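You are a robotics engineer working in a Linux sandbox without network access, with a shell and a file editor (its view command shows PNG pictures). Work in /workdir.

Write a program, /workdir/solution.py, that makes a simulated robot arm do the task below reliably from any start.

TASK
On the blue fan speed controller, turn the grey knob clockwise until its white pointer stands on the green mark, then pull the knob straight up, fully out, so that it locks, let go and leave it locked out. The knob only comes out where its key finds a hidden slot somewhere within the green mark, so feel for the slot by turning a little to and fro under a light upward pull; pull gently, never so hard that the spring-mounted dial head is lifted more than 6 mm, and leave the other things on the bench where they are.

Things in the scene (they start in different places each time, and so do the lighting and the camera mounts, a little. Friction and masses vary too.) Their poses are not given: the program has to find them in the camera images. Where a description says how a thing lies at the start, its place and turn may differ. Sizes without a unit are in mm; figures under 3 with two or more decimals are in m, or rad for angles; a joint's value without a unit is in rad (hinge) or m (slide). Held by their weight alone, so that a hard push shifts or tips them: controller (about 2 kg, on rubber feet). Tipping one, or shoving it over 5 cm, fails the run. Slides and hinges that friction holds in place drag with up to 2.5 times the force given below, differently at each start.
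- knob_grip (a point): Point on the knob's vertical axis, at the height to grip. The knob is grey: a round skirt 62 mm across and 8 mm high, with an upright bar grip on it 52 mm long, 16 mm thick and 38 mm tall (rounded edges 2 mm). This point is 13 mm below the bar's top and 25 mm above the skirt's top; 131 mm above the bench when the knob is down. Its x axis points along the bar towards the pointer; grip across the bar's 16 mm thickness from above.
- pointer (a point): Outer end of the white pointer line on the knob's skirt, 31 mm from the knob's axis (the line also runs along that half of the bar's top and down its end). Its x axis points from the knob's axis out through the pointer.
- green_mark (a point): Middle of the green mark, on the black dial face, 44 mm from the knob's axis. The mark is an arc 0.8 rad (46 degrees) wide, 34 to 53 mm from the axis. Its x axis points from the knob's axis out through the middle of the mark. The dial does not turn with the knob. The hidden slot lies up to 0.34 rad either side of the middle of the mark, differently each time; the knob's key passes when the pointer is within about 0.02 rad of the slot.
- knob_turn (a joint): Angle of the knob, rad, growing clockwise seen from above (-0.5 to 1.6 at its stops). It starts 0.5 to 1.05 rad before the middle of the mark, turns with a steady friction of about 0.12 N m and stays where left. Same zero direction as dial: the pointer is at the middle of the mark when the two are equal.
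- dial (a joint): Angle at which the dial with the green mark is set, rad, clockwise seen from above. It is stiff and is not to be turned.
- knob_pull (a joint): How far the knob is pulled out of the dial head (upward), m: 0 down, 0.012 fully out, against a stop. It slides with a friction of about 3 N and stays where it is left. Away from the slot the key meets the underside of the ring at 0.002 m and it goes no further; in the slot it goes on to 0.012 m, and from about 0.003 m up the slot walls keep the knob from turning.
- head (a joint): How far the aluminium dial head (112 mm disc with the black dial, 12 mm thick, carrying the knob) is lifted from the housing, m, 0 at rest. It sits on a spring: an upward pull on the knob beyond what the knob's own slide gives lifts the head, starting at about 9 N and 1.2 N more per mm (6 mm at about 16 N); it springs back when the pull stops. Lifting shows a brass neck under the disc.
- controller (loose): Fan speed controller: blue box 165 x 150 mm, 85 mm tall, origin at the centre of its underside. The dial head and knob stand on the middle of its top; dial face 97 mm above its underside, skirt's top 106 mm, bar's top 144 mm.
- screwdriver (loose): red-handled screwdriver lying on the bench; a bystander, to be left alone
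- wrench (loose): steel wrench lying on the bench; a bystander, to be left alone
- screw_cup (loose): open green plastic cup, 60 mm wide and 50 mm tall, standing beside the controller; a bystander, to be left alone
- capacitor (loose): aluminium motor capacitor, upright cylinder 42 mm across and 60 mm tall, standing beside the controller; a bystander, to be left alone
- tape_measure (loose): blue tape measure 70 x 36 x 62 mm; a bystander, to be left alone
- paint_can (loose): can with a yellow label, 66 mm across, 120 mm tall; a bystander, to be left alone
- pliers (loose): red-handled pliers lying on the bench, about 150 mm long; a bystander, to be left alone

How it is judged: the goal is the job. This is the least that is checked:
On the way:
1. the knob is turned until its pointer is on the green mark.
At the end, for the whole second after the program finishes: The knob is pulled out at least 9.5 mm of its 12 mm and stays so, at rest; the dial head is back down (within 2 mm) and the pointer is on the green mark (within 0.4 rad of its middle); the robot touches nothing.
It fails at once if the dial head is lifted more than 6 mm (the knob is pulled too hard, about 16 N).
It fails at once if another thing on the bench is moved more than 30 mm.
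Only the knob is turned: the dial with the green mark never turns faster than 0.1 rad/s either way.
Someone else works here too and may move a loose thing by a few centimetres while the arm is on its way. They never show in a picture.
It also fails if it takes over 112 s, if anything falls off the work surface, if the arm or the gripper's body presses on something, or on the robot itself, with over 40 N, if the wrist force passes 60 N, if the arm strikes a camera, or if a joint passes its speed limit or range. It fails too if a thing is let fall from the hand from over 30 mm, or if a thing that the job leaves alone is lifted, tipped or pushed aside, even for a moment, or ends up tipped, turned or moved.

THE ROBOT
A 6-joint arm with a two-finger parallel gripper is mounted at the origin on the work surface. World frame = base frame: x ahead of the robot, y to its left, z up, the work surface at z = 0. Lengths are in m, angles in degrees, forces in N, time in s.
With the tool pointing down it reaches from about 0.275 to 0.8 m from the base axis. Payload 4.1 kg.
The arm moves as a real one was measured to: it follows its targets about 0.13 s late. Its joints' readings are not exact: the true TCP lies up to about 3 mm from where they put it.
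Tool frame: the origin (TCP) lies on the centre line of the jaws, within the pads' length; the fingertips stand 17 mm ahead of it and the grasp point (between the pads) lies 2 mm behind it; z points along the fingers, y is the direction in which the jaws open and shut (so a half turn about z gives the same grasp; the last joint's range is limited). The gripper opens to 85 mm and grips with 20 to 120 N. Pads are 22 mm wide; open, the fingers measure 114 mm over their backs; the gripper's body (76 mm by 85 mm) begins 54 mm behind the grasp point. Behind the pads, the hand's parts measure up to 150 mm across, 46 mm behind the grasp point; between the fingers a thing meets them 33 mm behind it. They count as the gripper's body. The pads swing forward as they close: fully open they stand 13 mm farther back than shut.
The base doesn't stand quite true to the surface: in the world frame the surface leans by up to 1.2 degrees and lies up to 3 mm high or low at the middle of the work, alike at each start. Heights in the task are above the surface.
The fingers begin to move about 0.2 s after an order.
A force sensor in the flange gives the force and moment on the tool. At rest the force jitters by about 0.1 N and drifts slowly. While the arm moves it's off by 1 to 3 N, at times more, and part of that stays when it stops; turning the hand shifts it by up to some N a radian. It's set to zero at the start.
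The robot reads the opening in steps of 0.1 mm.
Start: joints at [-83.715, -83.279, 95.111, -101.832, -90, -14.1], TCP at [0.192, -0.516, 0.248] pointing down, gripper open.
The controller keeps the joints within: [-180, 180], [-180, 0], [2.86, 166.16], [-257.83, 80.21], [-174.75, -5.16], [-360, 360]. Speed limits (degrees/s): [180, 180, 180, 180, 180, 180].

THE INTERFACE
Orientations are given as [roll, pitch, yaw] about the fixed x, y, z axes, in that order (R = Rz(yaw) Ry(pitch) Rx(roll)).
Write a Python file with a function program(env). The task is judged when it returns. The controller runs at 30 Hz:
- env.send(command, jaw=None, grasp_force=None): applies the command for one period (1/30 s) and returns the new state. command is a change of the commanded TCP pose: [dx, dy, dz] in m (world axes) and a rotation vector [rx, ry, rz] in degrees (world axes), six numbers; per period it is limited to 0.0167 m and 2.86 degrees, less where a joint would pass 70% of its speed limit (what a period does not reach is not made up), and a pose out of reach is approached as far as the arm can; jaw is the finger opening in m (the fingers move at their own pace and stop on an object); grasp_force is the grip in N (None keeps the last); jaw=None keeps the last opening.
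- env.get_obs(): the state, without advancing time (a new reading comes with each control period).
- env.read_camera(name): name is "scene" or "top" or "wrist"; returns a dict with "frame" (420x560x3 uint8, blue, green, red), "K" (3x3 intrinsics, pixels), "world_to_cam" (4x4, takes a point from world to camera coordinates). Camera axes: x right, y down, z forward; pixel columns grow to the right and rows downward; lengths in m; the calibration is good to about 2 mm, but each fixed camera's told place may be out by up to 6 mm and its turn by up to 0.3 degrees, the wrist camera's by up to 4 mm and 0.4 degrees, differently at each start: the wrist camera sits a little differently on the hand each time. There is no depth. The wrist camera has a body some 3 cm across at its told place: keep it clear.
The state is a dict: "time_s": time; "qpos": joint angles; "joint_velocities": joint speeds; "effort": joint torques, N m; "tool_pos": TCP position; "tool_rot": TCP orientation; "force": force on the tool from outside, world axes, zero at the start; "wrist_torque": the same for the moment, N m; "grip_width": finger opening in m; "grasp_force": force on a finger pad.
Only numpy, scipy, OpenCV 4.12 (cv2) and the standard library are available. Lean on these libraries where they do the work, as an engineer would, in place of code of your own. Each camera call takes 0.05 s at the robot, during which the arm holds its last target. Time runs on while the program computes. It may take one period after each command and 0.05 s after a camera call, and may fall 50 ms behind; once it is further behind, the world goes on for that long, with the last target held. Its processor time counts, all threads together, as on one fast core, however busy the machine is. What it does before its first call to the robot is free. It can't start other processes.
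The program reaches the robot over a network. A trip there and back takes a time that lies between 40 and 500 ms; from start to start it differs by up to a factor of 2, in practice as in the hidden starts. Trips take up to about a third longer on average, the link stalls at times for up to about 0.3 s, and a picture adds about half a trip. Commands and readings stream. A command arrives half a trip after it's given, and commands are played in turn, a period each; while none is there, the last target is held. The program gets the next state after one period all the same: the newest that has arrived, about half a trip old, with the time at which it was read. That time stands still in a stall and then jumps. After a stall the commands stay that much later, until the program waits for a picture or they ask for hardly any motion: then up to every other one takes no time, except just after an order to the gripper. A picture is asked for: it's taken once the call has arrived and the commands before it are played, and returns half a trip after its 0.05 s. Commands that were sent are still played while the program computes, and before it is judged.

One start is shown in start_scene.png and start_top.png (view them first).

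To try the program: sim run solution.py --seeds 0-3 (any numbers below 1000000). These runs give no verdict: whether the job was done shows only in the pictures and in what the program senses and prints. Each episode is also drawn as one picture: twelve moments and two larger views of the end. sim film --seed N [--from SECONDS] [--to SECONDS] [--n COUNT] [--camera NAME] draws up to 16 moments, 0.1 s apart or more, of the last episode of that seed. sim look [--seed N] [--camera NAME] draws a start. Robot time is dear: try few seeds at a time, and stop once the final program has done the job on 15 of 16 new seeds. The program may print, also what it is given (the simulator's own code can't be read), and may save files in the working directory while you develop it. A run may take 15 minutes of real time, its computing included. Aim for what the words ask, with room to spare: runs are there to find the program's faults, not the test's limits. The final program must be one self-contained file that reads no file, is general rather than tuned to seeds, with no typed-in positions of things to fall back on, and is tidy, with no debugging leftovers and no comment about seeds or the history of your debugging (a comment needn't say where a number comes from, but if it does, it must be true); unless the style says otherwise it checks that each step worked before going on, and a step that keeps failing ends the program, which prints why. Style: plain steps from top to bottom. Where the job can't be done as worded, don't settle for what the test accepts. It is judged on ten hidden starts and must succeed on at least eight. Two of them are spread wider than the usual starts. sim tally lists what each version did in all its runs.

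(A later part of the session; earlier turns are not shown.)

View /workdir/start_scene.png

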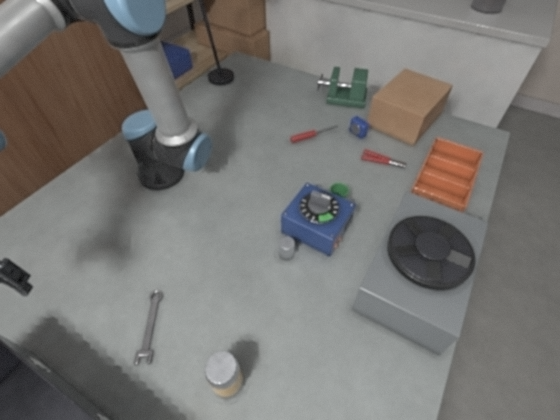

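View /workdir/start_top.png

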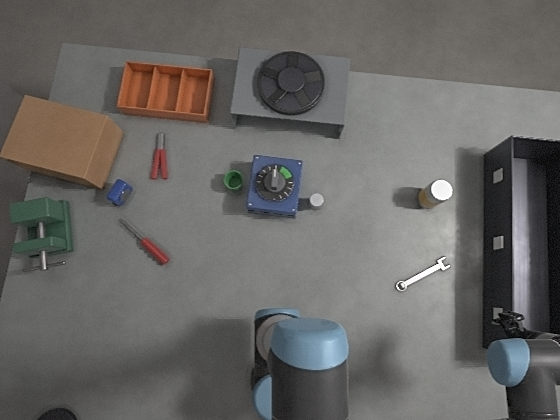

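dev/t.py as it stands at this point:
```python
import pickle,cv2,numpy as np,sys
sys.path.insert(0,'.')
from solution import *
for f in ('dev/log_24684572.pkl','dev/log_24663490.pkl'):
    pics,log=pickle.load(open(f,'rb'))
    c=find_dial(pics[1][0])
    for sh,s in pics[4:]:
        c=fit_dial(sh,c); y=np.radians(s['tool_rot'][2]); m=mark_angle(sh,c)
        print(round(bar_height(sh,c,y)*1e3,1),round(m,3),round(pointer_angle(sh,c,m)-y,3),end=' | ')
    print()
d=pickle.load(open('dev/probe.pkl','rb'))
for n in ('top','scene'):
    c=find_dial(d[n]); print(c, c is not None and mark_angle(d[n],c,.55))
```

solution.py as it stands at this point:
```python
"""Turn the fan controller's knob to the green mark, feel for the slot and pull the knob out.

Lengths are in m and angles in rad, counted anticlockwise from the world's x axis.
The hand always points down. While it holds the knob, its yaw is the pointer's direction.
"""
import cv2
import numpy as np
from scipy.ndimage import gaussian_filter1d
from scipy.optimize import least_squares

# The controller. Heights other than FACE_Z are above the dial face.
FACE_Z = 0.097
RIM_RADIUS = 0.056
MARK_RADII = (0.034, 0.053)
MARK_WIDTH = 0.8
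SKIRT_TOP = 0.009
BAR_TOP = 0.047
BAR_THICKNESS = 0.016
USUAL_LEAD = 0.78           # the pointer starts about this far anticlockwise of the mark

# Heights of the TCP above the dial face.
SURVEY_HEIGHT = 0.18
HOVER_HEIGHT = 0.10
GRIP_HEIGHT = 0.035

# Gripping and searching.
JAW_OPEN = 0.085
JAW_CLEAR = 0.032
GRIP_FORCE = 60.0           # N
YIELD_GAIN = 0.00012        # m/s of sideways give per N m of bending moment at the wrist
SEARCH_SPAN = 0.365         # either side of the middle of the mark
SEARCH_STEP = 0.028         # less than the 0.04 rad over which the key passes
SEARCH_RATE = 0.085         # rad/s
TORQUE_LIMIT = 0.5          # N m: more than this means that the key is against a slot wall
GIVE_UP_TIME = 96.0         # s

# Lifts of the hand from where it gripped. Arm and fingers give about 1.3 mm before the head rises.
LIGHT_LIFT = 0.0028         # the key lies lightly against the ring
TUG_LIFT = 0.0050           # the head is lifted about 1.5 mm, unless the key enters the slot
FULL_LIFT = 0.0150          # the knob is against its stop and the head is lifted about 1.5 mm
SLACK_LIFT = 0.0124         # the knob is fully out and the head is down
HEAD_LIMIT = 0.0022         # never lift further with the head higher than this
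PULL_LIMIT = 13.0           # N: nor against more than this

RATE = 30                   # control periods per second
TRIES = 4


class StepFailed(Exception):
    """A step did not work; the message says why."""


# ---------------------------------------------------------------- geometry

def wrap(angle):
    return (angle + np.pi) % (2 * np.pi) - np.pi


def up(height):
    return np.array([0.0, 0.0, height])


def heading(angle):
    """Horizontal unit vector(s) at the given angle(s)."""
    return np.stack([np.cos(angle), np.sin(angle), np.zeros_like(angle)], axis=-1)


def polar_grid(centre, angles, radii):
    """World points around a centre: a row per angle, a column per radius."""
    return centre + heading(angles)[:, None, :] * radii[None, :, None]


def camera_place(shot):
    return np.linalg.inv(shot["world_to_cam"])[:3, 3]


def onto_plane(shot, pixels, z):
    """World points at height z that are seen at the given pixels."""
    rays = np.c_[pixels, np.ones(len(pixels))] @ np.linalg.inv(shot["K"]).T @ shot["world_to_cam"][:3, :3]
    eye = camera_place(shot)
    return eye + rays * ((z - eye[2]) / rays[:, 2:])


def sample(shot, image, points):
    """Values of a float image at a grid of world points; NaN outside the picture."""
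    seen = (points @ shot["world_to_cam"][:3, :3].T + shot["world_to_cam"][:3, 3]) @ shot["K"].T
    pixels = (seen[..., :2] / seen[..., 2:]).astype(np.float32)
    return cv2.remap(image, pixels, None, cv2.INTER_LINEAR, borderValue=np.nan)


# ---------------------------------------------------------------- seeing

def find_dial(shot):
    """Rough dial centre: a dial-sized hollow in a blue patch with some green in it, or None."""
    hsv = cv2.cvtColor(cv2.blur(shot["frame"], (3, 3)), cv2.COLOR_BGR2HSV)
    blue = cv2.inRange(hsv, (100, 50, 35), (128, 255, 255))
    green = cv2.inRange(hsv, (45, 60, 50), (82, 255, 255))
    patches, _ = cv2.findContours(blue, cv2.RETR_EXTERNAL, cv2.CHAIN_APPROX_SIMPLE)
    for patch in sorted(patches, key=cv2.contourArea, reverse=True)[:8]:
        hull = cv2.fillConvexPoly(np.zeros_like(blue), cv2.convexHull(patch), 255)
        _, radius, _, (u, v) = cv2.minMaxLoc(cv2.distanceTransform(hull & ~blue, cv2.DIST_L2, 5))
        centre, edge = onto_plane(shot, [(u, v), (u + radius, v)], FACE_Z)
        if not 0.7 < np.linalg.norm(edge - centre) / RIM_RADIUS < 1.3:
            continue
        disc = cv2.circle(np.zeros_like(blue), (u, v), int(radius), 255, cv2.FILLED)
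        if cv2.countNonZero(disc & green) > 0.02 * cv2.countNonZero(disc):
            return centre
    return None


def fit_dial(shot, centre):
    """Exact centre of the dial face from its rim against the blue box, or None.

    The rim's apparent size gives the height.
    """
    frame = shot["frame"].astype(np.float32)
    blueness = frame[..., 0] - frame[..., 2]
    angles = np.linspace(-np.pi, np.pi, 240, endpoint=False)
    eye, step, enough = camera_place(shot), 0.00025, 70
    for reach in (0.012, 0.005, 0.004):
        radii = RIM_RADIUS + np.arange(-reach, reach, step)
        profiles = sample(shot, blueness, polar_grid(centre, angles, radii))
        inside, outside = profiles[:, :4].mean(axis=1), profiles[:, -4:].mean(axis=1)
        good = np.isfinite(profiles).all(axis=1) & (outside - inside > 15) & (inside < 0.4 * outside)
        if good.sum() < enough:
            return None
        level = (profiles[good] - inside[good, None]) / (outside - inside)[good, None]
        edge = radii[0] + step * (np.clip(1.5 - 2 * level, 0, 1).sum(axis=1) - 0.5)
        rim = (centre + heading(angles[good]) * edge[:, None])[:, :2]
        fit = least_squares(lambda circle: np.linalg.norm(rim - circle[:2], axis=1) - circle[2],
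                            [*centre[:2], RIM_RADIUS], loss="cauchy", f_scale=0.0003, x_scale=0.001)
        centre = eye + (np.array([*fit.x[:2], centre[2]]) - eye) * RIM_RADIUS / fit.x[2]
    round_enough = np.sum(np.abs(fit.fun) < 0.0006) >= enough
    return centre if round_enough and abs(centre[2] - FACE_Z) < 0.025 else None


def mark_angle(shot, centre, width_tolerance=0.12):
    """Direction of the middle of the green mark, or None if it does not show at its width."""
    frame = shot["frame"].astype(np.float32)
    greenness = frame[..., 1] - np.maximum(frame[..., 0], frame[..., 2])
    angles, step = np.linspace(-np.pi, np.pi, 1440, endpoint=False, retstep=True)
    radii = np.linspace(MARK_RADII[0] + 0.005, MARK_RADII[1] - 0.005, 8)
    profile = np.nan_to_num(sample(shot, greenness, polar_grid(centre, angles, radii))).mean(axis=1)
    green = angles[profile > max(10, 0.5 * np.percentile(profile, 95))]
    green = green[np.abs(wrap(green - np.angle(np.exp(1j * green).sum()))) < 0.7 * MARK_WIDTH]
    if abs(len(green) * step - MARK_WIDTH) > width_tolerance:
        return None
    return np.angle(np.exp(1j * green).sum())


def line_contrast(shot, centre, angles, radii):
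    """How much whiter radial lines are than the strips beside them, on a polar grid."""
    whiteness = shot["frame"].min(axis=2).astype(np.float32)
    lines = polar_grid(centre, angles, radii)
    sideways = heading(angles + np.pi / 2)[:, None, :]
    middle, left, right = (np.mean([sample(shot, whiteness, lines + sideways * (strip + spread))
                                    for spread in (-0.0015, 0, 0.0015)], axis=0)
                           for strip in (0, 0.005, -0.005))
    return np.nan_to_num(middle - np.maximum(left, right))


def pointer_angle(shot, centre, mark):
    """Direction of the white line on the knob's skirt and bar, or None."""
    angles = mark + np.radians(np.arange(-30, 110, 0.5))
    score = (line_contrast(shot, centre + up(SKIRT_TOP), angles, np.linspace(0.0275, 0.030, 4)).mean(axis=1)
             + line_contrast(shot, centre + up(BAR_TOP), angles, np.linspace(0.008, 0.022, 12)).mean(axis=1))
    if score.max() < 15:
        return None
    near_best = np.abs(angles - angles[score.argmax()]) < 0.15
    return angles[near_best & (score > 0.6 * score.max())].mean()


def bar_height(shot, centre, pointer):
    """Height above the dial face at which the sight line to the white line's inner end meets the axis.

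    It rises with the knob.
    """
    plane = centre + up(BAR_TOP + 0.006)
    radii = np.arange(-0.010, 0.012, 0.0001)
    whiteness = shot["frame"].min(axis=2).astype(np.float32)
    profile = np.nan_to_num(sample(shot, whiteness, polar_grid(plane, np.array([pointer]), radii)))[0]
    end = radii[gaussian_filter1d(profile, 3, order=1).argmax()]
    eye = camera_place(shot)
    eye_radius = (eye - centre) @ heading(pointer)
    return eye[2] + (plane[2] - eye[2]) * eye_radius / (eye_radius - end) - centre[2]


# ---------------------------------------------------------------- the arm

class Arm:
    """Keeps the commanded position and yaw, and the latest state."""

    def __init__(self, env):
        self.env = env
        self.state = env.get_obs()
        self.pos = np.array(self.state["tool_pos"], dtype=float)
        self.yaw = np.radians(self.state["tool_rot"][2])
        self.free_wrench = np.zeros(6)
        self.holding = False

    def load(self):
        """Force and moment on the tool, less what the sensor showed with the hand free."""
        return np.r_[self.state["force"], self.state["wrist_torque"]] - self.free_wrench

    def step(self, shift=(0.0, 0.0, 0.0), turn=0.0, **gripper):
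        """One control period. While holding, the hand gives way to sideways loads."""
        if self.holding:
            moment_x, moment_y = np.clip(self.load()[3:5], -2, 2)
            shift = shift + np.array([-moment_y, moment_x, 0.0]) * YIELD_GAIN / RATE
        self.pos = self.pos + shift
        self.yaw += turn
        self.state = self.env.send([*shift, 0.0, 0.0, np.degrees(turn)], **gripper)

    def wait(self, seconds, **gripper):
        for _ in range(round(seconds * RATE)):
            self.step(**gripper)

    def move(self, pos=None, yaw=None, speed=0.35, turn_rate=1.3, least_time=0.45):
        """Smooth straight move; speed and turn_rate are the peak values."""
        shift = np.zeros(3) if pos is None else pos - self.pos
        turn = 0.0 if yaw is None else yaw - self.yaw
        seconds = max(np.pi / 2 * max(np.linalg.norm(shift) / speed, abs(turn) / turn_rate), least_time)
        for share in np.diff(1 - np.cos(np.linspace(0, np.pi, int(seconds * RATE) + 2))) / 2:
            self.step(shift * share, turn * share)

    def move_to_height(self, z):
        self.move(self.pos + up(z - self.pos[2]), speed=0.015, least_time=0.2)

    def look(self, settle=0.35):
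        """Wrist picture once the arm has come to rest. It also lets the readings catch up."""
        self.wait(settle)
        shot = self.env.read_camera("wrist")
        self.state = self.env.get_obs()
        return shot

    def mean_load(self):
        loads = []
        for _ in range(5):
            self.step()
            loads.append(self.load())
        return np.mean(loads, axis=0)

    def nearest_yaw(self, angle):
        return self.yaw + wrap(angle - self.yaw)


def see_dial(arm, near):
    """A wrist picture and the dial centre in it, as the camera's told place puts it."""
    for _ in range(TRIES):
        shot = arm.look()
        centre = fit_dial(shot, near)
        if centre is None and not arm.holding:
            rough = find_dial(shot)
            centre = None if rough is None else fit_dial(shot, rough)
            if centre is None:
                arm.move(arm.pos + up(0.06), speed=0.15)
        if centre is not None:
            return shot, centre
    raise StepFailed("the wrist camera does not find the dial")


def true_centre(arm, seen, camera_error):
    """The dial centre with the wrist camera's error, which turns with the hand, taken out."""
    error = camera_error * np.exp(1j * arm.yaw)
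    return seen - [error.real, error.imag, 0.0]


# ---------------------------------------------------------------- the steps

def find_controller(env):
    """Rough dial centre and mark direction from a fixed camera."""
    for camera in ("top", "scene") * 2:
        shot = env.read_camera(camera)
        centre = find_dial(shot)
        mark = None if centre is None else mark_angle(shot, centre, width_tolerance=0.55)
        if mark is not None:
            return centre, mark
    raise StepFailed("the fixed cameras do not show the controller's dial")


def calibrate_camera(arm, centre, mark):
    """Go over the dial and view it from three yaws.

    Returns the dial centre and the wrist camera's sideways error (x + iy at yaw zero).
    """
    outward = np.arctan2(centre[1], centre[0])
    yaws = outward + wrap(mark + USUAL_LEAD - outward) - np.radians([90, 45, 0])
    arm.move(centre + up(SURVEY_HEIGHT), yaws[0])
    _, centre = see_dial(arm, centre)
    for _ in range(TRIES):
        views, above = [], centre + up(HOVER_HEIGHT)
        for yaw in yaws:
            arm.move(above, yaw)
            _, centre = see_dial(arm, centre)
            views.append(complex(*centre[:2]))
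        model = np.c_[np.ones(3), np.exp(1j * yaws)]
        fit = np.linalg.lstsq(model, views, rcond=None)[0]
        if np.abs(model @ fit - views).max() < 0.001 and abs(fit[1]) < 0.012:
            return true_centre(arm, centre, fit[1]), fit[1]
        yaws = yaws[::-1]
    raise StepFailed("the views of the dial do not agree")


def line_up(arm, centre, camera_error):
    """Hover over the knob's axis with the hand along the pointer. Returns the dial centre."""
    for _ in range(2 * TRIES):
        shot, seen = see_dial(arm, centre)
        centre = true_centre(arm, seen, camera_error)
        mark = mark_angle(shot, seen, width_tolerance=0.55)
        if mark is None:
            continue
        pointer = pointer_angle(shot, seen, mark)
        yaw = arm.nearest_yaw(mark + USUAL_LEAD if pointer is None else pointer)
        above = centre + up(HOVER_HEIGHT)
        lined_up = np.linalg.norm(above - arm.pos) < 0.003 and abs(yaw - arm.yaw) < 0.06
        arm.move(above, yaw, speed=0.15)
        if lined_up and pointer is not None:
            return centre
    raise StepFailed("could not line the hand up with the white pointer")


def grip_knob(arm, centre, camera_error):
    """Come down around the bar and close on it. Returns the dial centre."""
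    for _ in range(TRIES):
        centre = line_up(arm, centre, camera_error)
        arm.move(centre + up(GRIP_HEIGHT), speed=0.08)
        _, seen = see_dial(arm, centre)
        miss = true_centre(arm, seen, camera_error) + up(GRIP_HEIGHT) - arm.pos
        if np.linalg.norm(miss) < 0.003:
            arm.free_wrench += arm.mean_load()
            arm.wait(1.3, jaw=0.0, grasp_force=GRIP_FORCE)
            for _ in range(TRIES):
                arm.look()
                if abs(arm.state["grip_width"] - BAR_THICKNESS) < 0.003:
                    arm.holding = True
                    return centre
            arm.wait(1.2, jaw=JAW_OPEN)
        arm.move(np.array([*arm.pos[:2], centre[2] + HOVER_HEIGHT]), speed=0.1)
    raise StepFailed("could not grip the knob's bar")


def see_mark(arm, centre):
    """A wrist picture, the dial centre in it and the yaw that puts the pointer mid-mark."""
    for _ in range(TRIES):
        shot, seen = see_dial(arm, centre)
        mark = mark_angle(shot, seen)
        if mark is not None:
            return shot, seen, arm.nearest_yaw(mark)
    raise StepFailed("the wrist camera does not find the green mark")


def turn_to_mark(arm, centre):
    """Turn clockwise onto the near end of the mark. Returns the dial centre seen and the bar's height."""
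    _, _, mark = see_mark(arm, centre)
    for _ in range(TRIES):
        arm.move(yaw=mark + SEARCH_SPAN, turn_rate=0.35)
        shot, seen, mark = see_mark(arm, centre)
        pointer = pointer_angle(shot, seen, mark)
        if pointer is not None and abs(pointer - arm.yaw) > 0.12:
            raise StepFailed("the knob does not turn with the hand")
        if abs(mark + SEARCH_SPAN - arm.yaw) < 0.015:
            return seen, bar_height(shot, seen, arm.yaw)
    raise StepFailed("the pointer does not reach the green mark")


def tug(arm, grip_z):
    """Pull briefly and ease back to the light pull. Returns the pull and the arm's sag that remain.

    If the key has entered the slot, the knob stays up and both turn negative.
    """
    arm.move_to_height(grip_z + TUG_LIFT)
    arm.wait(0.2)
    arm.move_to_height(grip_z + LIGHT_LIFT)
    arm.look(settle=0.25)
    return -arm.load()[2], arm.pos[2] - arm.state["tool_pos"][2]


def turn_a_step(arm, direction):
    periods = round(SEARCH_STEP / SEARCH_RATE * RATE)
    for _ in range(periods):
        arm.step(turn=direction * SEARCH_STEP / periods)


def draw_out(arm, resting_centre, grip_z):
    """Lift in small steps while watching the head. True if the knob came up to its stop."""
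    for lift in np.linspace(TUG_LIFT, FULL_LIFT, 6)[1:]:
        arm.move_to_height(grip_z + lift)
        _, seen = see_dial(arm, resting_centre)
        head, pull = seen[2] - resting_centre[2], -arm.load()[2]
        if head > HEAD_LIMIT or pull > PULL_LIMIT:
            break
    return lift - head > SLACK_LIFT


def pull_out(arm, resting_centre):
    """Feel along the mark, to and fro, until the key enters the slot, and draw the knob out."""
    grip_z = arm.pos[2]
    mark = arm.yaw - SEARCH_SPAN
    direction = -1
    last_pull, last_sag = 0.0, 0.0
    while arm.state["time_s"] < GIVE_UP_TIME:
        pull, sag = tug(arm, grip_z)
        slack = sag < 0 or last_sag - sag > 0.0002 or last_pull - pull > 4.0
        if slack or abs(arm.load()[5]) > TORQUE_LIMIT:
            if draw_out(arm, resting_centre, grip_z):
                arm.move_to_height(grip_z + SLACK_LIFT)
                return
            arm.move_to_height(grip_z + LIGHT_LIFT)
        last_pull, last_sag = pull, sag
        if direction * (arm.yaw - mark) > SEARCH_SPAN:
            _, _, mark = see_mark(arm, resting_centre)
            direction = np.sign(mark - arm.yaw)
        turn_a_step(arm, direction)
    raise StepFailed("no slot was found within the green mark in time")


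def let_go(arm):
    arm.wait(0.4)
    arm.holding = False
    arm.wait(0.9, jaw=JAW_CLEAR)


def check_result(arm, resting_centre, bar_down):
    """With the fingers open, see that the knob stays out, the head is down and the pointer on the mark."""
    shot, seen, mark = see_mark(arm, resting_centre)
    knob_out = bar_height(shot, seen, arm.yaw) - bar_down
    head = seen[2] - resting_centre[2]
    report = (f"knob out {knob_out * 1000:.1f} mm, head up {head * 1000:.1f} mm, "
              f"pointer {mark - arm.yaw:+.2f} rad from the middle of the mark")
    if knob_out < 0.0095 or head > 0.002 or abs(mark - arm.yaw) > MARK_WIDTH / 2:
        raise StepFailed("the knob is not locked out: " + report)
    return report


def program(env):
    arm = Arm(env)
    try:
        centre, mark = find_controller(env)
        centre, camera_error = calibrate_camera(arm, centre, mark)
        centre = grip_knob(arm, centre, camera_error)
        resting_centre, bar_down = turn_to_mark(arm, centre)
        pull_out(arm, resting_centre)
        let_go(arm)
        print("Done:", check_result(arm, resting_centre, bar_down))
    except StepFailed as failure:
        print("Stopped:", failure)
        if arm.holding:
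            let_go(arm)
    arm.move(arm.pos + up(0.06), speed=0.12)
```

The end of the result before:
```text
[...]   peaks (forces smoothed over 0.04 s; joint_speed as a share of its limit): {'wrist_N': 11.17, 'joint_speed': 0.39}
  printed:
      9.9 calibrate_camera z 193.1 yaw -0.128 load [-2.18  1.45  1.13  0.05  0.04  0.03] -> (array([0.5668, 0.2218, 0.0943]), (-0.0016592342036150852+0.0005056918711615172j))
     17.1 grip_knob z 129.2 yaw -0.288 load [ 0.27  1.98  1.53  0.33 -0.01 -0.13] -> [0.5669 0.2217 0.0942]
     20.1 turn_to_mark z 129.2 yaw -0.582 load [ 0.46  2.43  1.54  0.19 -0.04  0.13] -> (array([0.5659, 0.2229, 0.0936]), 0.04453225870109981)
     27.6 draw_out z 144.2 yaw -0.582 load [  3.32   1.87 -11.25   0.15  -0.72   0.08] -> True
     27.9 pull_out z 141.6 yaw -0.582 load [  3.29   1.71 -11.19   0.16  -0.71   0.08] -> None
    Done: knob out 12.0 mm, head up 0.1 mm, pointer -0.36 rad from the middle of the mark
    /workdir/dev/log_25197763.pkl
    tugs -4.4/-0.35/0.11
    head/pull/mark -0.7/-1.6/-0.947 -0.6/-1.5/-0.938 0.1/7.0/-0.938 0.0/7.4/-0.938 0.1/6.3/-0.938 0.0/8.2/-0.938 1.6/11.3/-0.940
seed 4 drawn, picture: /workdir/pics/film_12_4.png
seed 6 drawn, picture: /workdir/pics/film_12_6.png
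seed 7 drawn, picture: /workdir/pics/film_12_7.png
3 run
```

```bash
cd /workdir; python3 - <<'E'
s=open('/workdir/solution.py').read()
a=s.index("# Lifts of the hand"); b=s.index("RATE = 30")
s=s[:a]+'''# Lifts of the hand from where it gripped. Arm and fingers give about 1.3 mm before the head rises.
LIGHT_LIFT = 0.0031         # the key lies lightly against the ring
LIGHT_SAG = 0.0003          # that pull, some 4 N, bends the arm down this far
TUG_LIFT = 0.0050           # the head is lifted about 1.5 mm, unless the key enters the slot
LIFT_STEP = 0.002           # one step too many leaves the head well short of its 6 mm
HEAD_TAUT = 0.001           # a head lifted this far shows that the knob goes no further
PULL_LIMIT = 13.0           # N: never lift further against more than this

'''+s[b:]
s=s.replace("GIVE_UP_TIME = 96.0","GIVE_UP_TIME = 95.0")
s=s.replace("USUAL_LEAD = ","KNOB_TRAVEL = 0.012\nUSUAL_LEAD = ")
a=s.index("def turn_to_mark("); b=s.index("def let_go")
s=s[:a]+'''def turn_to_mark(arm, centre):
    """Turn clockwise onto the near end of the mark. Returns the bar's height with the knob down."""
    _, _, mark = see_mark(arm, centre)
    for lead in (SEARCH_SPAN + 0.05, SEARCH_SPAN):
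        arm.move(yaw=mark + lead, turn_rate=0.35, least_time=0.3)
        shot, seen, mark = see_mark(arm, centre)
    pointer = pointer_angle(shot, seen, mark)
    if pointer is not None and abs(pointer - arm.yaw) > 0.15:
        raise StepFailed("the knob does not turn with the hand")
    if abs(mark + SEARCH_SPAN - arm.yaw) > 0.04:
        raise StepFailed("the pointer does not reach the green mark")
    return bar_height(shot, seen, arm.yaw)


def turn_a_step(arm, direction):
    periods = round(SEARCH_STEP / SEARCH_RATE * RATE)
    for _ in range(periods):
        arm.step(turn=direction * SEARCH_STEP / periods)


def tug(arm, grip_z):
    """Pull briefly and ease back to the light pull. Returns the pull and the arm's sag that remain.

    If the key has entered the slot, the knob stays up and both fall sharply.
    """
    arm.move_to_height(grip_z + TUG_LIFT)
    arm.wait(0.15)
    arm.move_to_height(grip_z + LIGHT_LIFT)
    arm.look(settle=0.25)
    return -arm.load()[2], arm.pos[2] - arm.state["tool_pos"][2]


def draw_up(arm, head_down, grip_z):
    """Lift in small steps until the head starts to follow. Returns the hand's lift less the head's."""
    for lift in TUG_LIFT + LIFT_STEP * np.arange(1, 8):
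        arm.move_to_height(grip_z + lift)
        _, seen = see_dial(arm, head_down)
        head = seen[2] - head_down[2]
        if head > HEAD_TAUT or -arm.load()[2] > PULL_LIMIT:
            return lift - head
    raise StepFailed("the fingers slip on the knob")


def pull_out(arm, centre):
    """Feel along the mark, to and fro, until the key enters the slot, and draw the knob out.

    The hand turns only under the light pull: under the full tug the controller's feet hold
    little more than the knob's friction. Returns the dial centre as seen with the head down.
    """
    first_z = grip_z = arm.pos[2]
    mark, direction = arm.yaw - SEARCH_SPAN, -1
    last_pull, last_sag = -np.inf, LIGHT_SAG
    while arm.state["time_s"] < GIVE_UP_TIME:
        pull, sag = tug(arm, grip_z)
        slack = last_sag - sag > 0.0002 or last_pull - pull > 4.5 or sag < 0
        if slack or abs(arm.load()[5]) > TORQUE_LIMIT:
            _, head_down = see_dial(arm, centre)
            travel = draw_up(arm, head_down, grip_z)
            if travel > KNOB_TRAVEL:
                arm.move_to_height(grip_z + travel - 0.001)
                return head_down
            arm.move_to_height(grip_z + LIGHT_LIFT)
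        last_pull, last_sag = pull, sag
        # The pads creep a little with each tug; keep the light pull as it was.
        grip_z = np.clip(grip_z + 0.5 * (LIGHT_SAG - sag), first_z - 0.0005, first_z + 0.0012)
        if direction * (arm.yaw - mark) > SEARCH_SPAN - SEARCH_STEP / 2:
            _, _, mark = see_mark(arm, centre)
            direction = np.sign(mark - arm.yaw)
        turn_a_step(arm, direction)
    raise StepFailed("no slot was found within the green mark in time")


'''+s[b:]
s=s.replace("def check_result(arm, resting_centre, bar_down)","def check_result(arm, head_down, bar_down)").replace("see_mark(arm, resting_centre)","see_mark(arm, head_down)").replace("seen[2] - resting_centre[2]","seen[2] - head_down[2]")
s=s.replace('''        resting_centre, bar_down = turn_to_mark(arm, centre)
        pull_out(arm, resting_centre)
''','''        bar_down = turn_to_mark(arm, centre)
        head_down = pull_out(arm, centre)
''').replace("check_result(arm, resting_centre,","check_result(arm, head_down,")
assert 'resting' not in s
open('/workdir/solution.py','w').write(s)
E
sed -i "s/'draw_out'/'draw_up'/" dev/wrap.py
cat solution.py dev/wrap.py > dev/run.py; mv dev/log_* dev/old; sim run dev/run.py --seeds 6,8,9,10
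```

```text
seed 6: ran (63.73 s)
  peaks (forces smoothed over 0.04 s; joint_speed as a share of its limit): {'wrist_N': 11.64, 'joint_speed': 0.39}
  printed:
      9.1 calibrate_camera z 198.2 yaw -0.232 load [-3.59 -0.09  0.84 -0.01  0.13 -0.08] -> (array([0.5095, 0.0415, 0.0993]), (-0.001360753631344176-0.001433339312430815j))
     16.2 grip_knob z 134.4 yaw -0.107 load [-0.59  3.85  3.71  0.64  0.28 -0.13] -> [0.5095 0.0414 0.0994]
     21.4 turn_to_mark z 134.4 yaw -0.647 load [ 1.48  3.22  2.47  0.25 -0.02  0.3 ] -> 0.043968483455694846
     58.8 draw_up z 149.7 yaw -1.123 load [  5.92   3.21 -11.77  -0.01  -0.96   0.29] -> 0.012875116212013829
     59.1 pull_out z 146.6 yaw -1.123 load [  6.03   3.31 -11.87  -0.01  -0.96   0.29] -> [0.5071 0.0416 0.0982]
    Done: knob out 13.6 mm, head up 0.3 mm, pointer +0.12 rad from the middle of the mark
    /workdir/dev/log_25407575.pkl
    tugs 4.7/0.31/0.19 2.9/0.29/0.33 3.1/0.28/0.30 3.1/0.28/0.30 2.6/0.27/0.29 2.2/0.28/0.29 3.2/0.28/0.30 2.8/0.28/0.30 2.5/0.28/0.33 2.9/0.27/0.32 2.7/0.28/0.33 2.7/0.29/0.33 1.9/0.27/0.33 1.5/0.27/0.32 2.8/0.25/0.33 1.3/0.23/0.31 0.1/0.12/0.31 -3.6/-0.09/0.30
    head/pull/mark -0.7/-3.8/-1.030 -0.4/-3.6/-1.012 -0.5/-2.5/-1.010 -1.2/-3.2/-0.999 0.1/6.1/-0.999 0.1/6.9/-0.999 0.1/5.6/-0.999 0.3/10.4/-0.999 2.1/11.8/-0.999
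seed 8: ran (53.33 s)
  peaks (forces smoothed over 0.04 s; joint_speed as a share of its limit): {'wrist_N': 11.3, 'joint_speed': 0.39}
  printed:
     10.1 calibrate_camera z 192.2 yaw 0.224 load [ 5.94  1.36  0.77  0.    0.01 -0.06] -> (array([0.5812, 0.2864, 0.0933]), (-0.00234901019050298+0.0005193507591449052j))
     17.0 grip_knob z 128.3 yaw 0.308 load [-1.26  1.97  2.07  0.23  0.27  0.14] -> [0.5813 0.2863 0.0933]
     22.1 turn_to_mark z 128.3 yaw -0.242 load [-3.63  0.45  2.13  0.24  0.07  0.17] -> 0.044079355801166314
     48.5 draw_up z 143.4 yaw -0.550 load [ -1.16   1.58 -11.33   0.32  -0.89   0.15] -> 0.013284780585501324
     48.8 pull_out z 140.6 yaw -0.550 load [ -1.04   0.92 -11.35   0.32  -0.89   0.16] -> [0.5795 0.2876 0.0926]
    Done: knob out 12.4 mm, head up 0.2 mm, pointer -0.05 rad from the middle of the mark
    /workdir/dev/log_25394125.pkl
    tugs 3.5/0.41/0.13 2.4/0.34/0.15 2.0/0.32/0.16 1.4/0.30/0.17 1.6/0.30/0.16 2.3/0.29/0.16 1.9/0.28/0.16 1.5/0.27/0.16 1.3/0.26/0.18 1.7/0.25/0.17 1.2/0.21/0.19 -4.6/-0.26/0.16
    head/pull/mark -0.4/-1.9/-0.620 -0.7/-1.4/-0.607 -0.7/-2.1/-0.607 -0.7/-4.4/-0.602 0.1/6.4/-0.600 0.2/6.6/-0.600 0.1/6.9/-0.602 0.1/7.2/-0.600 1.7/11.3/-0.600
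seed 9: ran (78.95 s)
  peaks (forces smoothed over 0.04 s; joint_speed as a share of its limit): {'wrist_N': 11.14, 'joint_speed': 0.39}
  printed:
     10.2 calibrate_camera z 197.7 yaw 0.235 load [-1.73  2.52  0.09 -0.01 -0.01 -0.02] -> (array([ 0.6179, -0.0462,  0.0985]), (-0.0005969521994073003-0.0021638373283211767j))
     16.8 grip_knob z 133.5 yaw 0.190 load [-1.78  3.91  3.62  0.68  0.54 -0.15] -> [ 0.6179 -0.0462  0.0985]
     22.0 turn_to_mark z 133.5 yaw -0.200 load [-0.41  3.27  2.02  0.32  0.11  0.14] -> 0.04394878805833613
     73.6 draw_up z 148.7 yaw -0.788 load [  2.57  -0.63 -11.43  -0.2   -0.68   0.1 ] -> 0.013200406671238799
     73.9 pull_out z 145.9 yaw -0.788 load [  2.58  -0.4  -11.2   -0.2   -0.67   0.1 ] -> [ 0.6153 -0.0473  0.0977]
    Done: knob out 14.3 mm, head up 0.0 mm, pointer +0.24 rad from the middle of the mark
    /workdir/dev/log_25432919.pkl
    tugs 3.0/0.37/0.11 2.9/0.32/0.16 2.3/0.30/0.15 2.5/0.29/0.16 1.9/0.29/0.18 3.2/0.28/0.16 2.9/0.28/0.17 2.0/0.28/0.15 2.8/0.28/0.15 2.8/0.28/0.16 2.7/0.28/0.15 1.1/0.27/0.16 2.0/0.28/0.15 2.9/0.28/0.16 2.8/0.28/0.17 3.1/0.27/0.15 2.1/0.28/0.16 1.9/0.26/0.16 2.5/0.26/0.15 2.2/0.24/0.16 1.4/0.22/0.17 -5.2/-0.29/0.09
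    head/pull/mark -0.6/-3.8/-0.580 0.1/-2.5/-0.565 -0.1/-2.0/-0.565 -0.8/-5.3/-0.552 0.1/7.7/-0.552 0.2/7.5/-0.552 0.1/7.3/-0.552 0.1/8.8/-0.552 1.8/11.4/-0.550
seed 10: ran (68.08 s)
  peaks (forces smoothed over 0.04 s; joint_speed as a share of its limit): {'wrist_N': 11.39, 'joint_speed': 0.39}
  printed:
      9.4 calibrate_camera z 194.8 yaw -0.274 load [ 0.27 -2.54  0.12  0.04  0.01  0.08] -> (array([ 0.5951, -0.1105,  0.0962]), (-0.0034847820880638102+0.0023329299294331998j))
     17.0 grip_knob z 131.1 yaw -0.194 load [-0.59  2.61  1.92  0.42  0.16  0.05] -> [ 0.595  -0.1106  0.0961]
     22.5 turn_to_mark z 131.1 yaw -0.711 load [ 0.11  2.05  1.43  0.24 -0.09  0.2 ] -> 0.04482724921198886
     63.0 draw_up z 146.4 yaw -1.187 load [  2.34   1.73 -11.79  -0.22  -0.79   0.15] -> 0.013238159994420642
     63.3 pull_out z 143.6 yaw -1.187 load [  1.84   2.29 -11.55  -0.22  -0.79   0.15] -> [ 0.5954 -0.1066  0.0963]
    Done: knob out 12.4 mm, head up -0.1 mm, pointer +0.12 rad from the middle of the mark
    /workdir/dev/log_25416468.pkl
    tugs 2.7/0.30/0.12 2.7/0.29/0.17 1.9/0.28/0.17 2.1/0.28/0.19 2.3/0.28/0.17 2.6/0.27/0.18 1.6/0.28/0.18 1.6/0.27/0.19 2.9/0.28/0.18 2.6/0.28/0.17 2.3/0.27/0.18 2.0/0.27/0.18 2.6/0.28/0.18 1.8/0.27/0.14 2.1/0.25/0.14 1.8/0.23/0.16 1.0/0.18/0.16 -2.8/-0.12/0.18
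    head/pull/mark -0.2/-1.8/-1.084 -0.1/-2.3/-1.076 -0.0/-1.4/-1.076 0.2/-2.7/-1.062 -0.1/5.1/-1.062 -0.2/5.0/-1.062 -0.2/5.0/-1.062 0.1/9.7/-1.062 1.8/11.8/-1.062
seed 6 drawn, picture: /workdir/pics/film_16_6.png
seed 8 drawn, picture: /workdir/pics/film_16_8.png
seed 9 drawn, picture: /workdir/pics/film_16_9.png
seed 10 drawn, picture: /workdir/pics/film_16_10.png
4 run
```

```bash
cd /workdir; python3 - <<'E'
s=open('/workdir/solution.py').read()
a=s.index("def bar_height("); b=s.index("# ---------------------------------------------------------------- the arm")
s=s[:a]+'''def bar_height(shot, tcp, yaw):
    """Height at which the sight line to the white line's inner end meets the hand's axis.

    With the hand around the bar, it rises with the knob.
    """
    plane = tcp + up(BAR_TOP - GRIP_HEIGHT)
    radii = np.arange(-0.012, 0.014, 0.0001)
    whiteness = shot["frame"].min(axis=2).astype(np.float32)
    strip = plane + heading(yaw) * radii[:, None] + heading(yaw + np.pi / 2) * np.linspace(-0.006, 0.006, 25)[:, None, None]
    profile = np.nan_to_num(sample(shot, whiteness, strip))
    end = radii[gaussian_filter(profile, (2, 3), order=(0, 1)).max(axis=0).argmax()]
    eye = camera_place(shot)
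    eye_radius = (eye - tcp) @ heading(yaw)
    return eye[2] + (plane[2] - eye[2]) * eye_radius / (eye_radius - end)


'''+s[b:]
s=s.replace("import gaussian_filter1d","import gaussian_filter")
s=s.replace('''    strip = plane + heading(yaw) * radii[:, None] + heading(yaw + np.pi / 2) * np.linspace(-0.006, 0.006, 25)[:, None, None]
''','''    across = np.linspace(-0.005, 0.005, 21)
    strip = plane + heading(yaw) * radii[:, None] + heading(yaw + np.pi / 2) * across[:, None, None]
''')
s=s.replace("return bar_height(shot, seen, arm.yaw)",'return bar_height(shot, arm.state["tool_pos"], arm.yaw)')
s=s.replace("knob_out = bar_height(shot, seen, arm.yaw) - bar_down",'knob_out = bar_height(shot, arm.state["tool_pos"], arm.yaw) - bar_down')
s=s.replace("or sag < 0\n","or sag < LIGHT_SAG / 4\n")
open('/workdir/solution.py','w').write(s)
E
cat > dev/t.py <<'E'
import pickle,cv2,numpy as np,sys,glob
sys.path.insert(0,'.')
from solution import *
np.set_printoptions(precision=1,suppress=True)
def alt(sh,g,gam):
    f=np.clip(255*(sh['frame']/255.)**gam*g,0,255).astype(np.uint8); return dict(sh,frame=f)
for f in sorted(glob.glob('dev/log_*')+glob.glob('dev/old/log_*')):
    pics,log=pickle.load(open(f,'rb'))
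    G=[(sh,s) for sh,s in pics if s['grip_width']<0.04]
    bh=np.array([bar_height(sh,s['tool_pos'],np.radians(s['tool_rot'][2])) for sh,s in G])
    c0=find_dial(pics[0][0]); c1=fit_dial(pics[1][0],find_dial(pics[1][0])); c2=fit_dial(pics[4][0],c1)
    print(f,'out',((bh[-1]-bh[1:3])*1e3),'top-wrist',(c0-c1)*1e3,(c2-c1)*1e3)
    bad=[]
    for g,gam in (((1,1,1),1),((.5,.5,.5),1),((1.35,1.35,1.35),1),((.85,1,1.15),1),((1.15,1,.87),1),((1,1,1),.7),((1,1,1),1.5)):
        g=np.array(g)
        t=alt(pics[0][0],g,gam); c=find_dial(t)
        if c is None or np.linalg.norm(c-c0)>.01 or mark_angle(t,c,.55) is None: bad.append(('top',g,gam))
        for i in (1,2,3,4):
            t=alt(pics[i][0],g,gam); c=find_dial(t)
            if c is None or fit_dial(t,c) is None: bad.append(('find',i,g,gam))
        for sh,s in (pics[4],G[0],G[-2],G[-1]):
            t=alt(sh,g,gam); r=fit_dial(sh,c2); c=fit_dial(t,c2)
            if c is None or np.linalg.norm(c-r)>.0008 or mark_angle(t,c) is None: bad.append(('fit',g,gam,None if c is None else (c-r)*1e3))
        t=alt(pics[4][0],g,gam); m=mark_angle(pics[4][0],c2); p=pointer_angle(t,c2,m)
        if p is None or abs(p-pointer_angle(pics[4][0],c2,m))>.03: bad.append(('ptr',g,gam))
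    for b in bad: print('    ',b)
E
python3 dev/t.py
```

```bash
cd /workdir; for i in $(seq 200 229); do sim look --seed $i --camera top; done > dev/looks.txt; cat > dev/t3.py <<'E'
import pickle,cv2,numpy as np,sys
sys.path.insert(0,'.')
from solution import *
cam=pickle.load(open('dev/probe.pkl','rb'))['top']; T=[]
for l in open('dev/looks.txt'):
    im=cv2.imread(l.split()[-1]); sh=dict(cam,frame=im); c=find_dial(sh); m=None if c is None else mark_angle(sh,c,.55)
    print(None if c is None else c[:2].round(2),m and round(m,2),end=' | ')
    T.append(im[60:280,150:410])
cv2.imwrite('dev/t.png',np.vstack([np.hstack(T[i:i+6]) for i in range(0,30,6)]))
E
python3 dev/t3.py
```

View /workdir/dev/t.png

```text
dev/log_25394125.pkl out [13.3 25.9] top-wrist [ 1.  -9.3  4.8] [-2.3 -2.2  1.1]
     ('top', array([0.8, 1. , 1.1]), 1)
     ('top', array([1.1, 1. , 0.9]), 1)
     ('find', 1, array([1.1, 1. , 0.9]), 1)
     ('find', 2, array([1.1, 1. , 0.9]), 1)
     ('find', 3, array([1.1, 1. , 0.9]), 1)
     ('find', 4, array([1.1, 1. , 0.9]), 1)
dev/log_25407575.pkl out [13.7 13.3] top-wrist [ 0.2 -3.1 -1.2] [-0.8 -2.6  1.1]
     ('top', array([0.8, 1. , 1.1]), 1)
     ('top', array([1.1, 1. , 0.9]), 1)
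     ('find', 1, array([1.1, 1. , 0.9]), 1)
     ('find', 2, array([1.1, 1. , 0.9]), 1)
     ('find', 3, array([1.1, 1. , 0.9]), 1)
     ('find', 4, array([1.1, 1. , 0.9]), 1)
     ('fit', array([1.1, 1. , 0.9]), 1, array([-0.4,  0.2,  0.8]))
dev/log_25416468.pkl out [28.4 13.1] top-wrist [-4.8 -5.2  2.2] [-6.2  0.6  1.4]
     ('top', array([0.8, 1. , 1.1]), 1)
     ('top', array([1.1, 1. , 0.9]), 1)
     ('find', 1, array([1.1, 1. , 0.9]), 1)
     ('find', 2, array([1.1, 1. , 0.9]), 1)
     ('find', 3, array([1.1, 1. , 0.9]), 1)
     ('find', 4, array([1.1, 1. , 0.9]), 1)
dev/log_25432919.pkl out [-2.1 13.6] top-wrist [ 7.5 -0.1 -0.7] [ 2.  -1.8  0.9]
     ('top', array([0.8, 1. , 1.1]), 1)
     ('fit', array([0.8, 1. , 1.1]), 1, array([-0.2, -0. , -0.8]))
     ('top', array([1.1, 1. , 0.9]), 1)
     ('find', 1, array([1.1, 1. , 0.9]), 1)
     ('find', 2, array([1.1, 1. , 0.9]), 1)
     ('find', 3, array([1.1, 1. , 0.9]), 1)
     ('find', 4, array([1.1, 1. , 0.9]), 1)
dev/old/log_24965296.pkl out [14.6 14.2] top-wrist [ 2.7 -6.9 -0.8] [-1.  -1.5  1.2]
     ('top', array([1.1, 1. , 0.9]), 1)
     ('find', 1, array([1.1, 1. , 0.9]), 1)
     ('find', 2, array([1.1, 1. , 0.9]), 1)
     ('find', 3, array([1.1, 1. , 0.9]), 1)
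     ('find', 4, array([1.1, 1. , 0.9]), 1)
dev/old/log_24966659.pkl out [14.6 14.1] top-wrist [ 1.4 -2.9  6.6] [2.7 0.  1.3]
     ('fit', array([1.4, 1.4, 1.4]), 1, array([-0.1,  0.1, -0.8]))
     ('top', array([1.1, 1. , 0.9]), 1)
     ('find', 1, array([1.1, 1. , 0.9]), 1)
     ('find', 2, array([1.1, 1. , 0.9]), 1)
     ('find', 3, array([1.1, 1. , 0.9]), 1)
     ('find', 4, array([1.1, 1. , 0.9]), 1)
dev/old/log_24974114.pkl out [14.7 14.4] top-wrist [ 0.2 -3.1 -1.2] [-0.9 -2.6  1.1]
     ('top', array([0.8, 1. , 1.1]), 1)
     ('top', array([1.1, 1. , 0.9]), 1)
     ('find', 1, array([1.1, 1. , 0.9]), 1)
     ('find', 2, array([1.1, 1. , 0.9]), 1)
     ('find', 3, array([1.1, 1. , 0.9]), 1)
     ('find', 4, array([1.1, 1. , 0.9]), 1)
     ('fit', array([1.1, 1. , 0.9]), 1, array([-0.4,  0.2,  0.7]))
dev/old/log_25011547.pkl out [25.9 11.6] top-wrist [-6.1 -3.   4.2] [-0.8 -0.7  0.7]
     ('top', array([0.8, 1. , 1.1]), 1)
     ('top', array([1.1, 1. , 0.9]), 1)
     ('find', 1, array([1.1, 1. , 0.9]), 1)
     ('find', 2, array([1.1, 1. , 0.9]), 1)
     ('find', 3, array([1.1, 1. , 0.9]), 1)
     ('find', 4, array([1.1, 1. , 0.9]), 1)
dev/old/log_25197763.pkl out [12.9 12.6] top-wrist [-2.5 -6.2  3.9] [-2.4 -1.1  1.1]
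     ('top', array([0.8, 1. , 1.1]), 1)
     ('top', array([1.1, 1. , 0.9]), 1)
     ('find', 1, array([1.1, 1. , 0.9]), 1)
     ('find', 2, array([1.1, 1. , 0.9]), 1)
     ('find', 3, array([1.1, 1. , 0.9]), 1)
     ('find', 4, array([1.1, 1. , 0.9]), 1)
dev/old/log_25250508.pkl out [27.  13.1] top-wrist [-6.1 -3.   4.2] [-0.8 -0.7  0.7]
     ('top', array([0.8, 1. , 1.1]), 1)
     ('top', array([1.1, 1. , 0.9]), 1)
     ('find', 1, array([1.1, 1. , 0.9]), 1)
     ('find', 2, array([1.1, 1. , 0.9]), 1)
     ('find', 3, array([1.1, 1. , 0.9]), 1)
     ('find', 4, array([1.1, 1. , 0.9]), 1)
dev/old/log_25251834.pkl out [13.6 13.2] top-wrist [ 0.2 -3.1 -1.2] [-0.8 -2.6  1.1]
     ('top', array([0.8, 1. , 1.1]), 1)
     ('top', array([1.1, 1. , 0.9]), 1)
     ('find', 1, array([1.1, 1. , 0.9]), 1)
     ('find', 2, array([1.1, 1. , 0.9]), 1)
     ('find', 3, array([1.1, 1. , 0.9]), 1)
     ('find', 4, array([1.1, 1. , 0.9]), 1)
     ('fit', array([1.1, 1. , 0.9]), 1, array([-0.4,  0.2,  0.8]))
```

```text
[0.6 0.1] -1.04 | [0.59 0.08] -0.66 | [ 0.4  -0.12] -0.5 | [0.61 0.05] -0.91 | [0.56 0.19] -0.88 | [0.64 0.02] -0.96 | [ 0.63 -0.04] -1.04 | [ 0.44 -0.03] -0.8 | [0.7  0.12] -0.86 | [0.61 0.05] -1.11 | [ 0.46 -0.02] -0.51 | [ 0.5  -0.02] -0.64 | [ 0.52 -0.11] -0.43 | [0.46 0.07] -0.83 | [ 0.48 -0.06] -0.46 | [ 0.6  -0.15] -0.41 | [ 0.6  -0.04] -0.77 | [0.66 0.03] -0.58 | [0.62 0.03] -0.57 | [ 0.52 -0.  ] -0.24 | [ 0.51 -0.19] -0.35 | [0.58 0.04] -0.57 | [0.48 0.14] -0.62 | [ 0.5  -0.14] -1.02 | [ 0.62 -0.03] -1.15 | [ 0.47 -0.04] -1.08 | [0.57 0.05] -0.48 | [0.54 0.05] -0.95 | [0.6  0.01] -1.05 | [0.5  0.22] -1.03 |
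```

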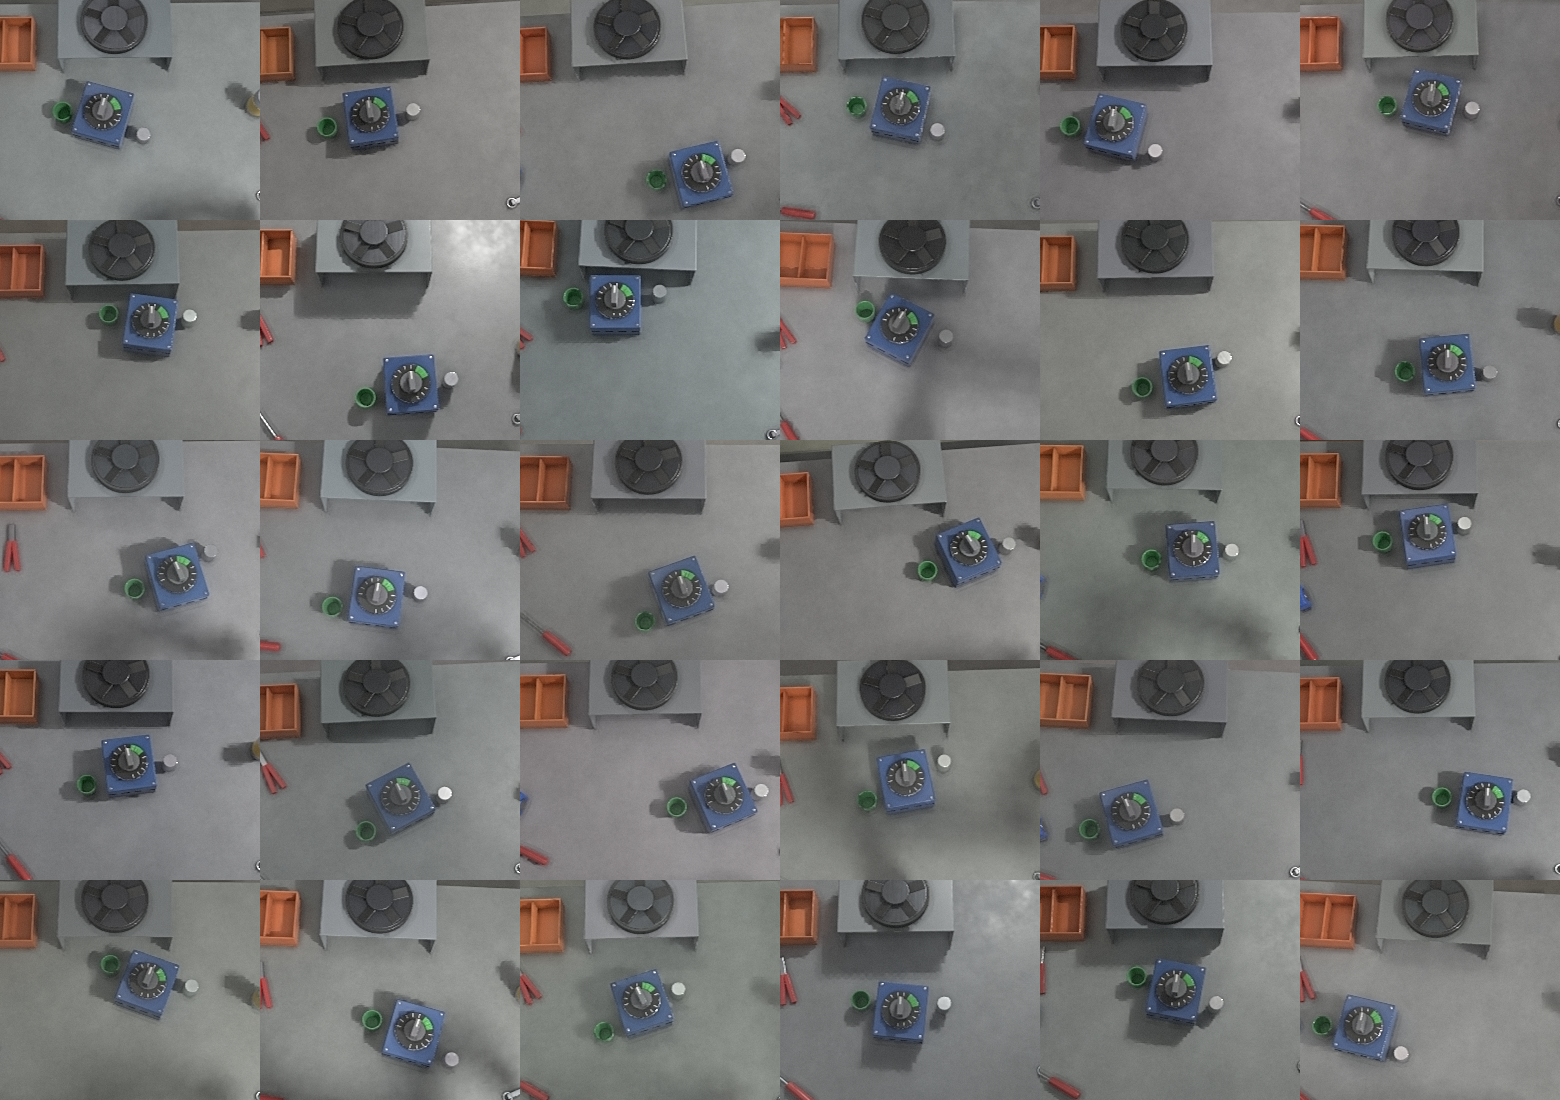

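```bash
cd /workdir; python3 - <<'E'
s=open('/workdir/solution.py').read()
a=s.index("def bar_height("); b=s.index("# ---------------------------------------------------------------- the arm")
s=s[:a]+'''def knob_pull(shot, centre, pointer):
    """How far the knob stands out of the dial head, from the apparent width of its skirt."""
    plane = centre + up(SKIRT_TOP + KNOB_TRAVEL / 2)
    brightness = np.log(shot["frame"].mean(axis=2, dtype=np.float32) + 10)
    radii = SKIRT_RADIUS + np.arange(-0.004, 0.004, 0.00005)
    flanks = np.radians(np.arange(60, 100))
    angles = pointer + np.r_[flanks, -flanks]
    profiles = np.nan_to_num(sample(shot, brightness, polar_grid(plane, angles, radii)))
    edge = radii[gaussian_filter1d(profiles, 6, order=1).argmin(axis=1)]
    _, radius, _ = fit_circle(plane, angles, edge)
    eye = camera_place(shot)
    return eye[2] + (plane[2] - eye[2]) * SKIRT_RADIUS / radius - centre[2] - SKIRT_TOP


'''+s[b:]
s=s.replace("import gaussian_filter\n","import gaussian_filter1d\n")
s=s.replace("SKIRT_TOP = 0.009\n","SKIRT_RADIUS = 0.031\nSKIRT_TOP = 0.009\n")
s=s.replace('''# ---------------------------------------------------------------- seeing
''','''def fit_circle(origin, angles, radii):
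    """Robust circle through points given in polar form. Returns its centre, radius and the residuals."""
    points = (origin + heading(angles) * radii[:, None])[:, :2]
    fit = least_squares(lambda circle: np.linalg.norm(points - circle[:2], axis=1) - circle[2],
                        [*origin[:2], np.median(radii)], loss="cauchy", f_scale=0.0003, x_scale=0.001)
    return np.array([*fit.x[:2], origin[2]]), fit.x[2], fit.fun


# ---------------------------------------------------------------- seeing
''')
a=s.index("        rim = (centre + heading"); b=s.index("    return centre if round_enough")
s=s[:a]+'''        middle, radius, residuals = fit_circle(centre, angles[good], edge)
        centre = eye + (middle - eye) * RIM_RADIUS / radius
    round_enough = np.sum(np.abs(residuals) < 0.0006) >= enough
'''+s[b:]
a=s.index("    blue = cv2.inRange"); b=s.index("def fit_dial")
s=s[:a]+'''    green = cv2.inRange(hsv, (40, 60, 50), (85, 255, 255))
    for least_saturation in (55, 85, 115, 30):
        blue = cv2.inRange(hsv, (100, least_saturation, 35), (128, 255, 255))
        patches, _ = cv2.findContours(blue, cv2.RETR_EXTERNAL, cv2.CHAIN_APPROX_SIMPLE)
        for patch in sorted(patches, key=cv2.contourArea, reverse=True)[:8]:
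            hull = cv2.fillConvexPoly(np.zeros_like(blue), cv2.convexHull(patch), 255)
            _, radius, _, (u, v) = cv2.minMaxLoc(cv2.distanceTransform(hull & ~blue, cv2.DIST_L2, 5))
            centre, edge = onto_plane(shot, [(u, v), (u + radius, v)], FACE_Z)
            if not 0.7 < np.linalg.norm(edge - centre) / RIM_RADIUS < 1.3:
                continue
            disc = cv2.circle(np.zeros_like(blue), (u, v), int(radius), 255, cv2.FILLED)
            if 0.02 < cv2.countNonZero(disc & green) / cv2.countNonZero(disc) < 0.2:
                return centre
    return None


'''+s[b:]
s=s.replace('''near end of the mark. Returns the bar's height with the knob down."""''','''near end of the mark."""''').replace('''    return bar_height(shot, arm.state["tool_pos"], arm.yaw)\n''','')
s=s.replace('knob_out = bar_height(shot, arm.state["tool_pos"], arm.yaw) - bar_down',"knob_out = knob_pull(shot, seen, arm.yaw)").replace(", bar_down","").replace("bar_down = ","")
open('/workdir/solution.py','w').write(s)
t=open('/workdir/dev/t.py').read()
t=t.replace("    bh=np.array([bar_height(sh,s['tool_pos'],np.radians(s['tool_rot'][2])) for sh,s in G])\n","")
t=t.replace("    print(f,'out',((bh[-1]-bh[1:3])*1e3),'top-wrist',(c0-c1)*1e3,(c2-c1)*1e3)","    print(f,np.array([knob_pull(sh,fit_dial(sh,c2),np.radians(s['tool_rot'][2])) for sh,s in G[:4]+G[-8:]])*1e3)")
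open('/workdir/dev/t.py','w').write(t)
E
python3 dev/t.py; python3 dev/t3.py | grep -c None
```

```text
dev/log_25394125.pkl [ 1.1  1.2  1.2  1.2  4.6  4.6  7.5  9.6 11.8 13.7 13.7 13.4]
     ('top', array([0.8, 1. , 1.1]), 1)
     ('top', array([1, 1, 1]), 0.7)
dev/log_25407575.pkl [ 1.   1.   0.4  0.4  4.4  4.4  7.7  9.7 11.6 13.1 13.1 12.8]
     ('top', array([0.8, 1. , 1.1]), 1)
     ('fit', array([1.1, 1. , 0.9]), 1, array([-0.4,  0.2,  0.8]))
dev/log_25416468.pkl [ 1.2  1.2  1.   0.8  3.8  3.8  7.3  9.5 11.5 12.8 12.9 12.5]
dev/log_25432919.pkl [ 0.7  0.7  0.2  0.4  4.5  4.5  7.5  9.5 11.4 13.2 13.6 13.3]
     ('fit', array([0.8, 1. , 1.1]), 1, array([-0.2, -0. , -0.8]))
dev/old/log_24965296.pkl [ 1.2  1.3  1.4  1.4  1.4  3.2  3.9  5.3  8.  10.7 13.1 13.7]
dev/old/log_24966659.pkl [ 0.4  0.4  0.6  0.7  0.7  2.6  3.2  4.9  8.  10.2 12.7 13.2]
     ('fit', array([1.4, 1.4, 1.4]), 1, array([-0.1,  0.1, -0.8]))
     ('top', array([0.8, 1. , 1.1]), 1)
dev/old/log_24974114.pkl [ 1.   1.   0.3  0.4  0.4  2.2  3.   5.   7.7 10.3 12.6 13.2]
     ('top', array([0.8, 1. , 1.1]), 1)
     ('fit', array([1.1, 1. , 0.9]), 1, array([-0.4,  0.2,  0.7]))
dev/old/log_25011547.pkl [ 0.6  0.7  0.8  0.8  3.3  4.2  5.8  6.   8.3  8.3  8.3 10.6]
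dev/old/log_25197763.pkl [ 1.2  1.2  1.   4.3  1.   4.3  7.5  9.6 11.6 13.5 13.6 13.1]
dev/old/log_25250508.pkl [ 0.6  0.6  0.9  3.2  3.   3.1  6.2  8.3 10.5 12.6 12.7 12. ]
dev/old/log_25251834.pkl [ 1.   1.   0.3  0.4  3.6  3.7  7.3  9.4 11.4 13.1 13.  12.8]
     ('top', array([0.8, 1. , 1.1]), 1)
     ('fit', array([1.1, 1. , 0.9]), 1, array([-0.4,  0.2,  0.8]))
0
```

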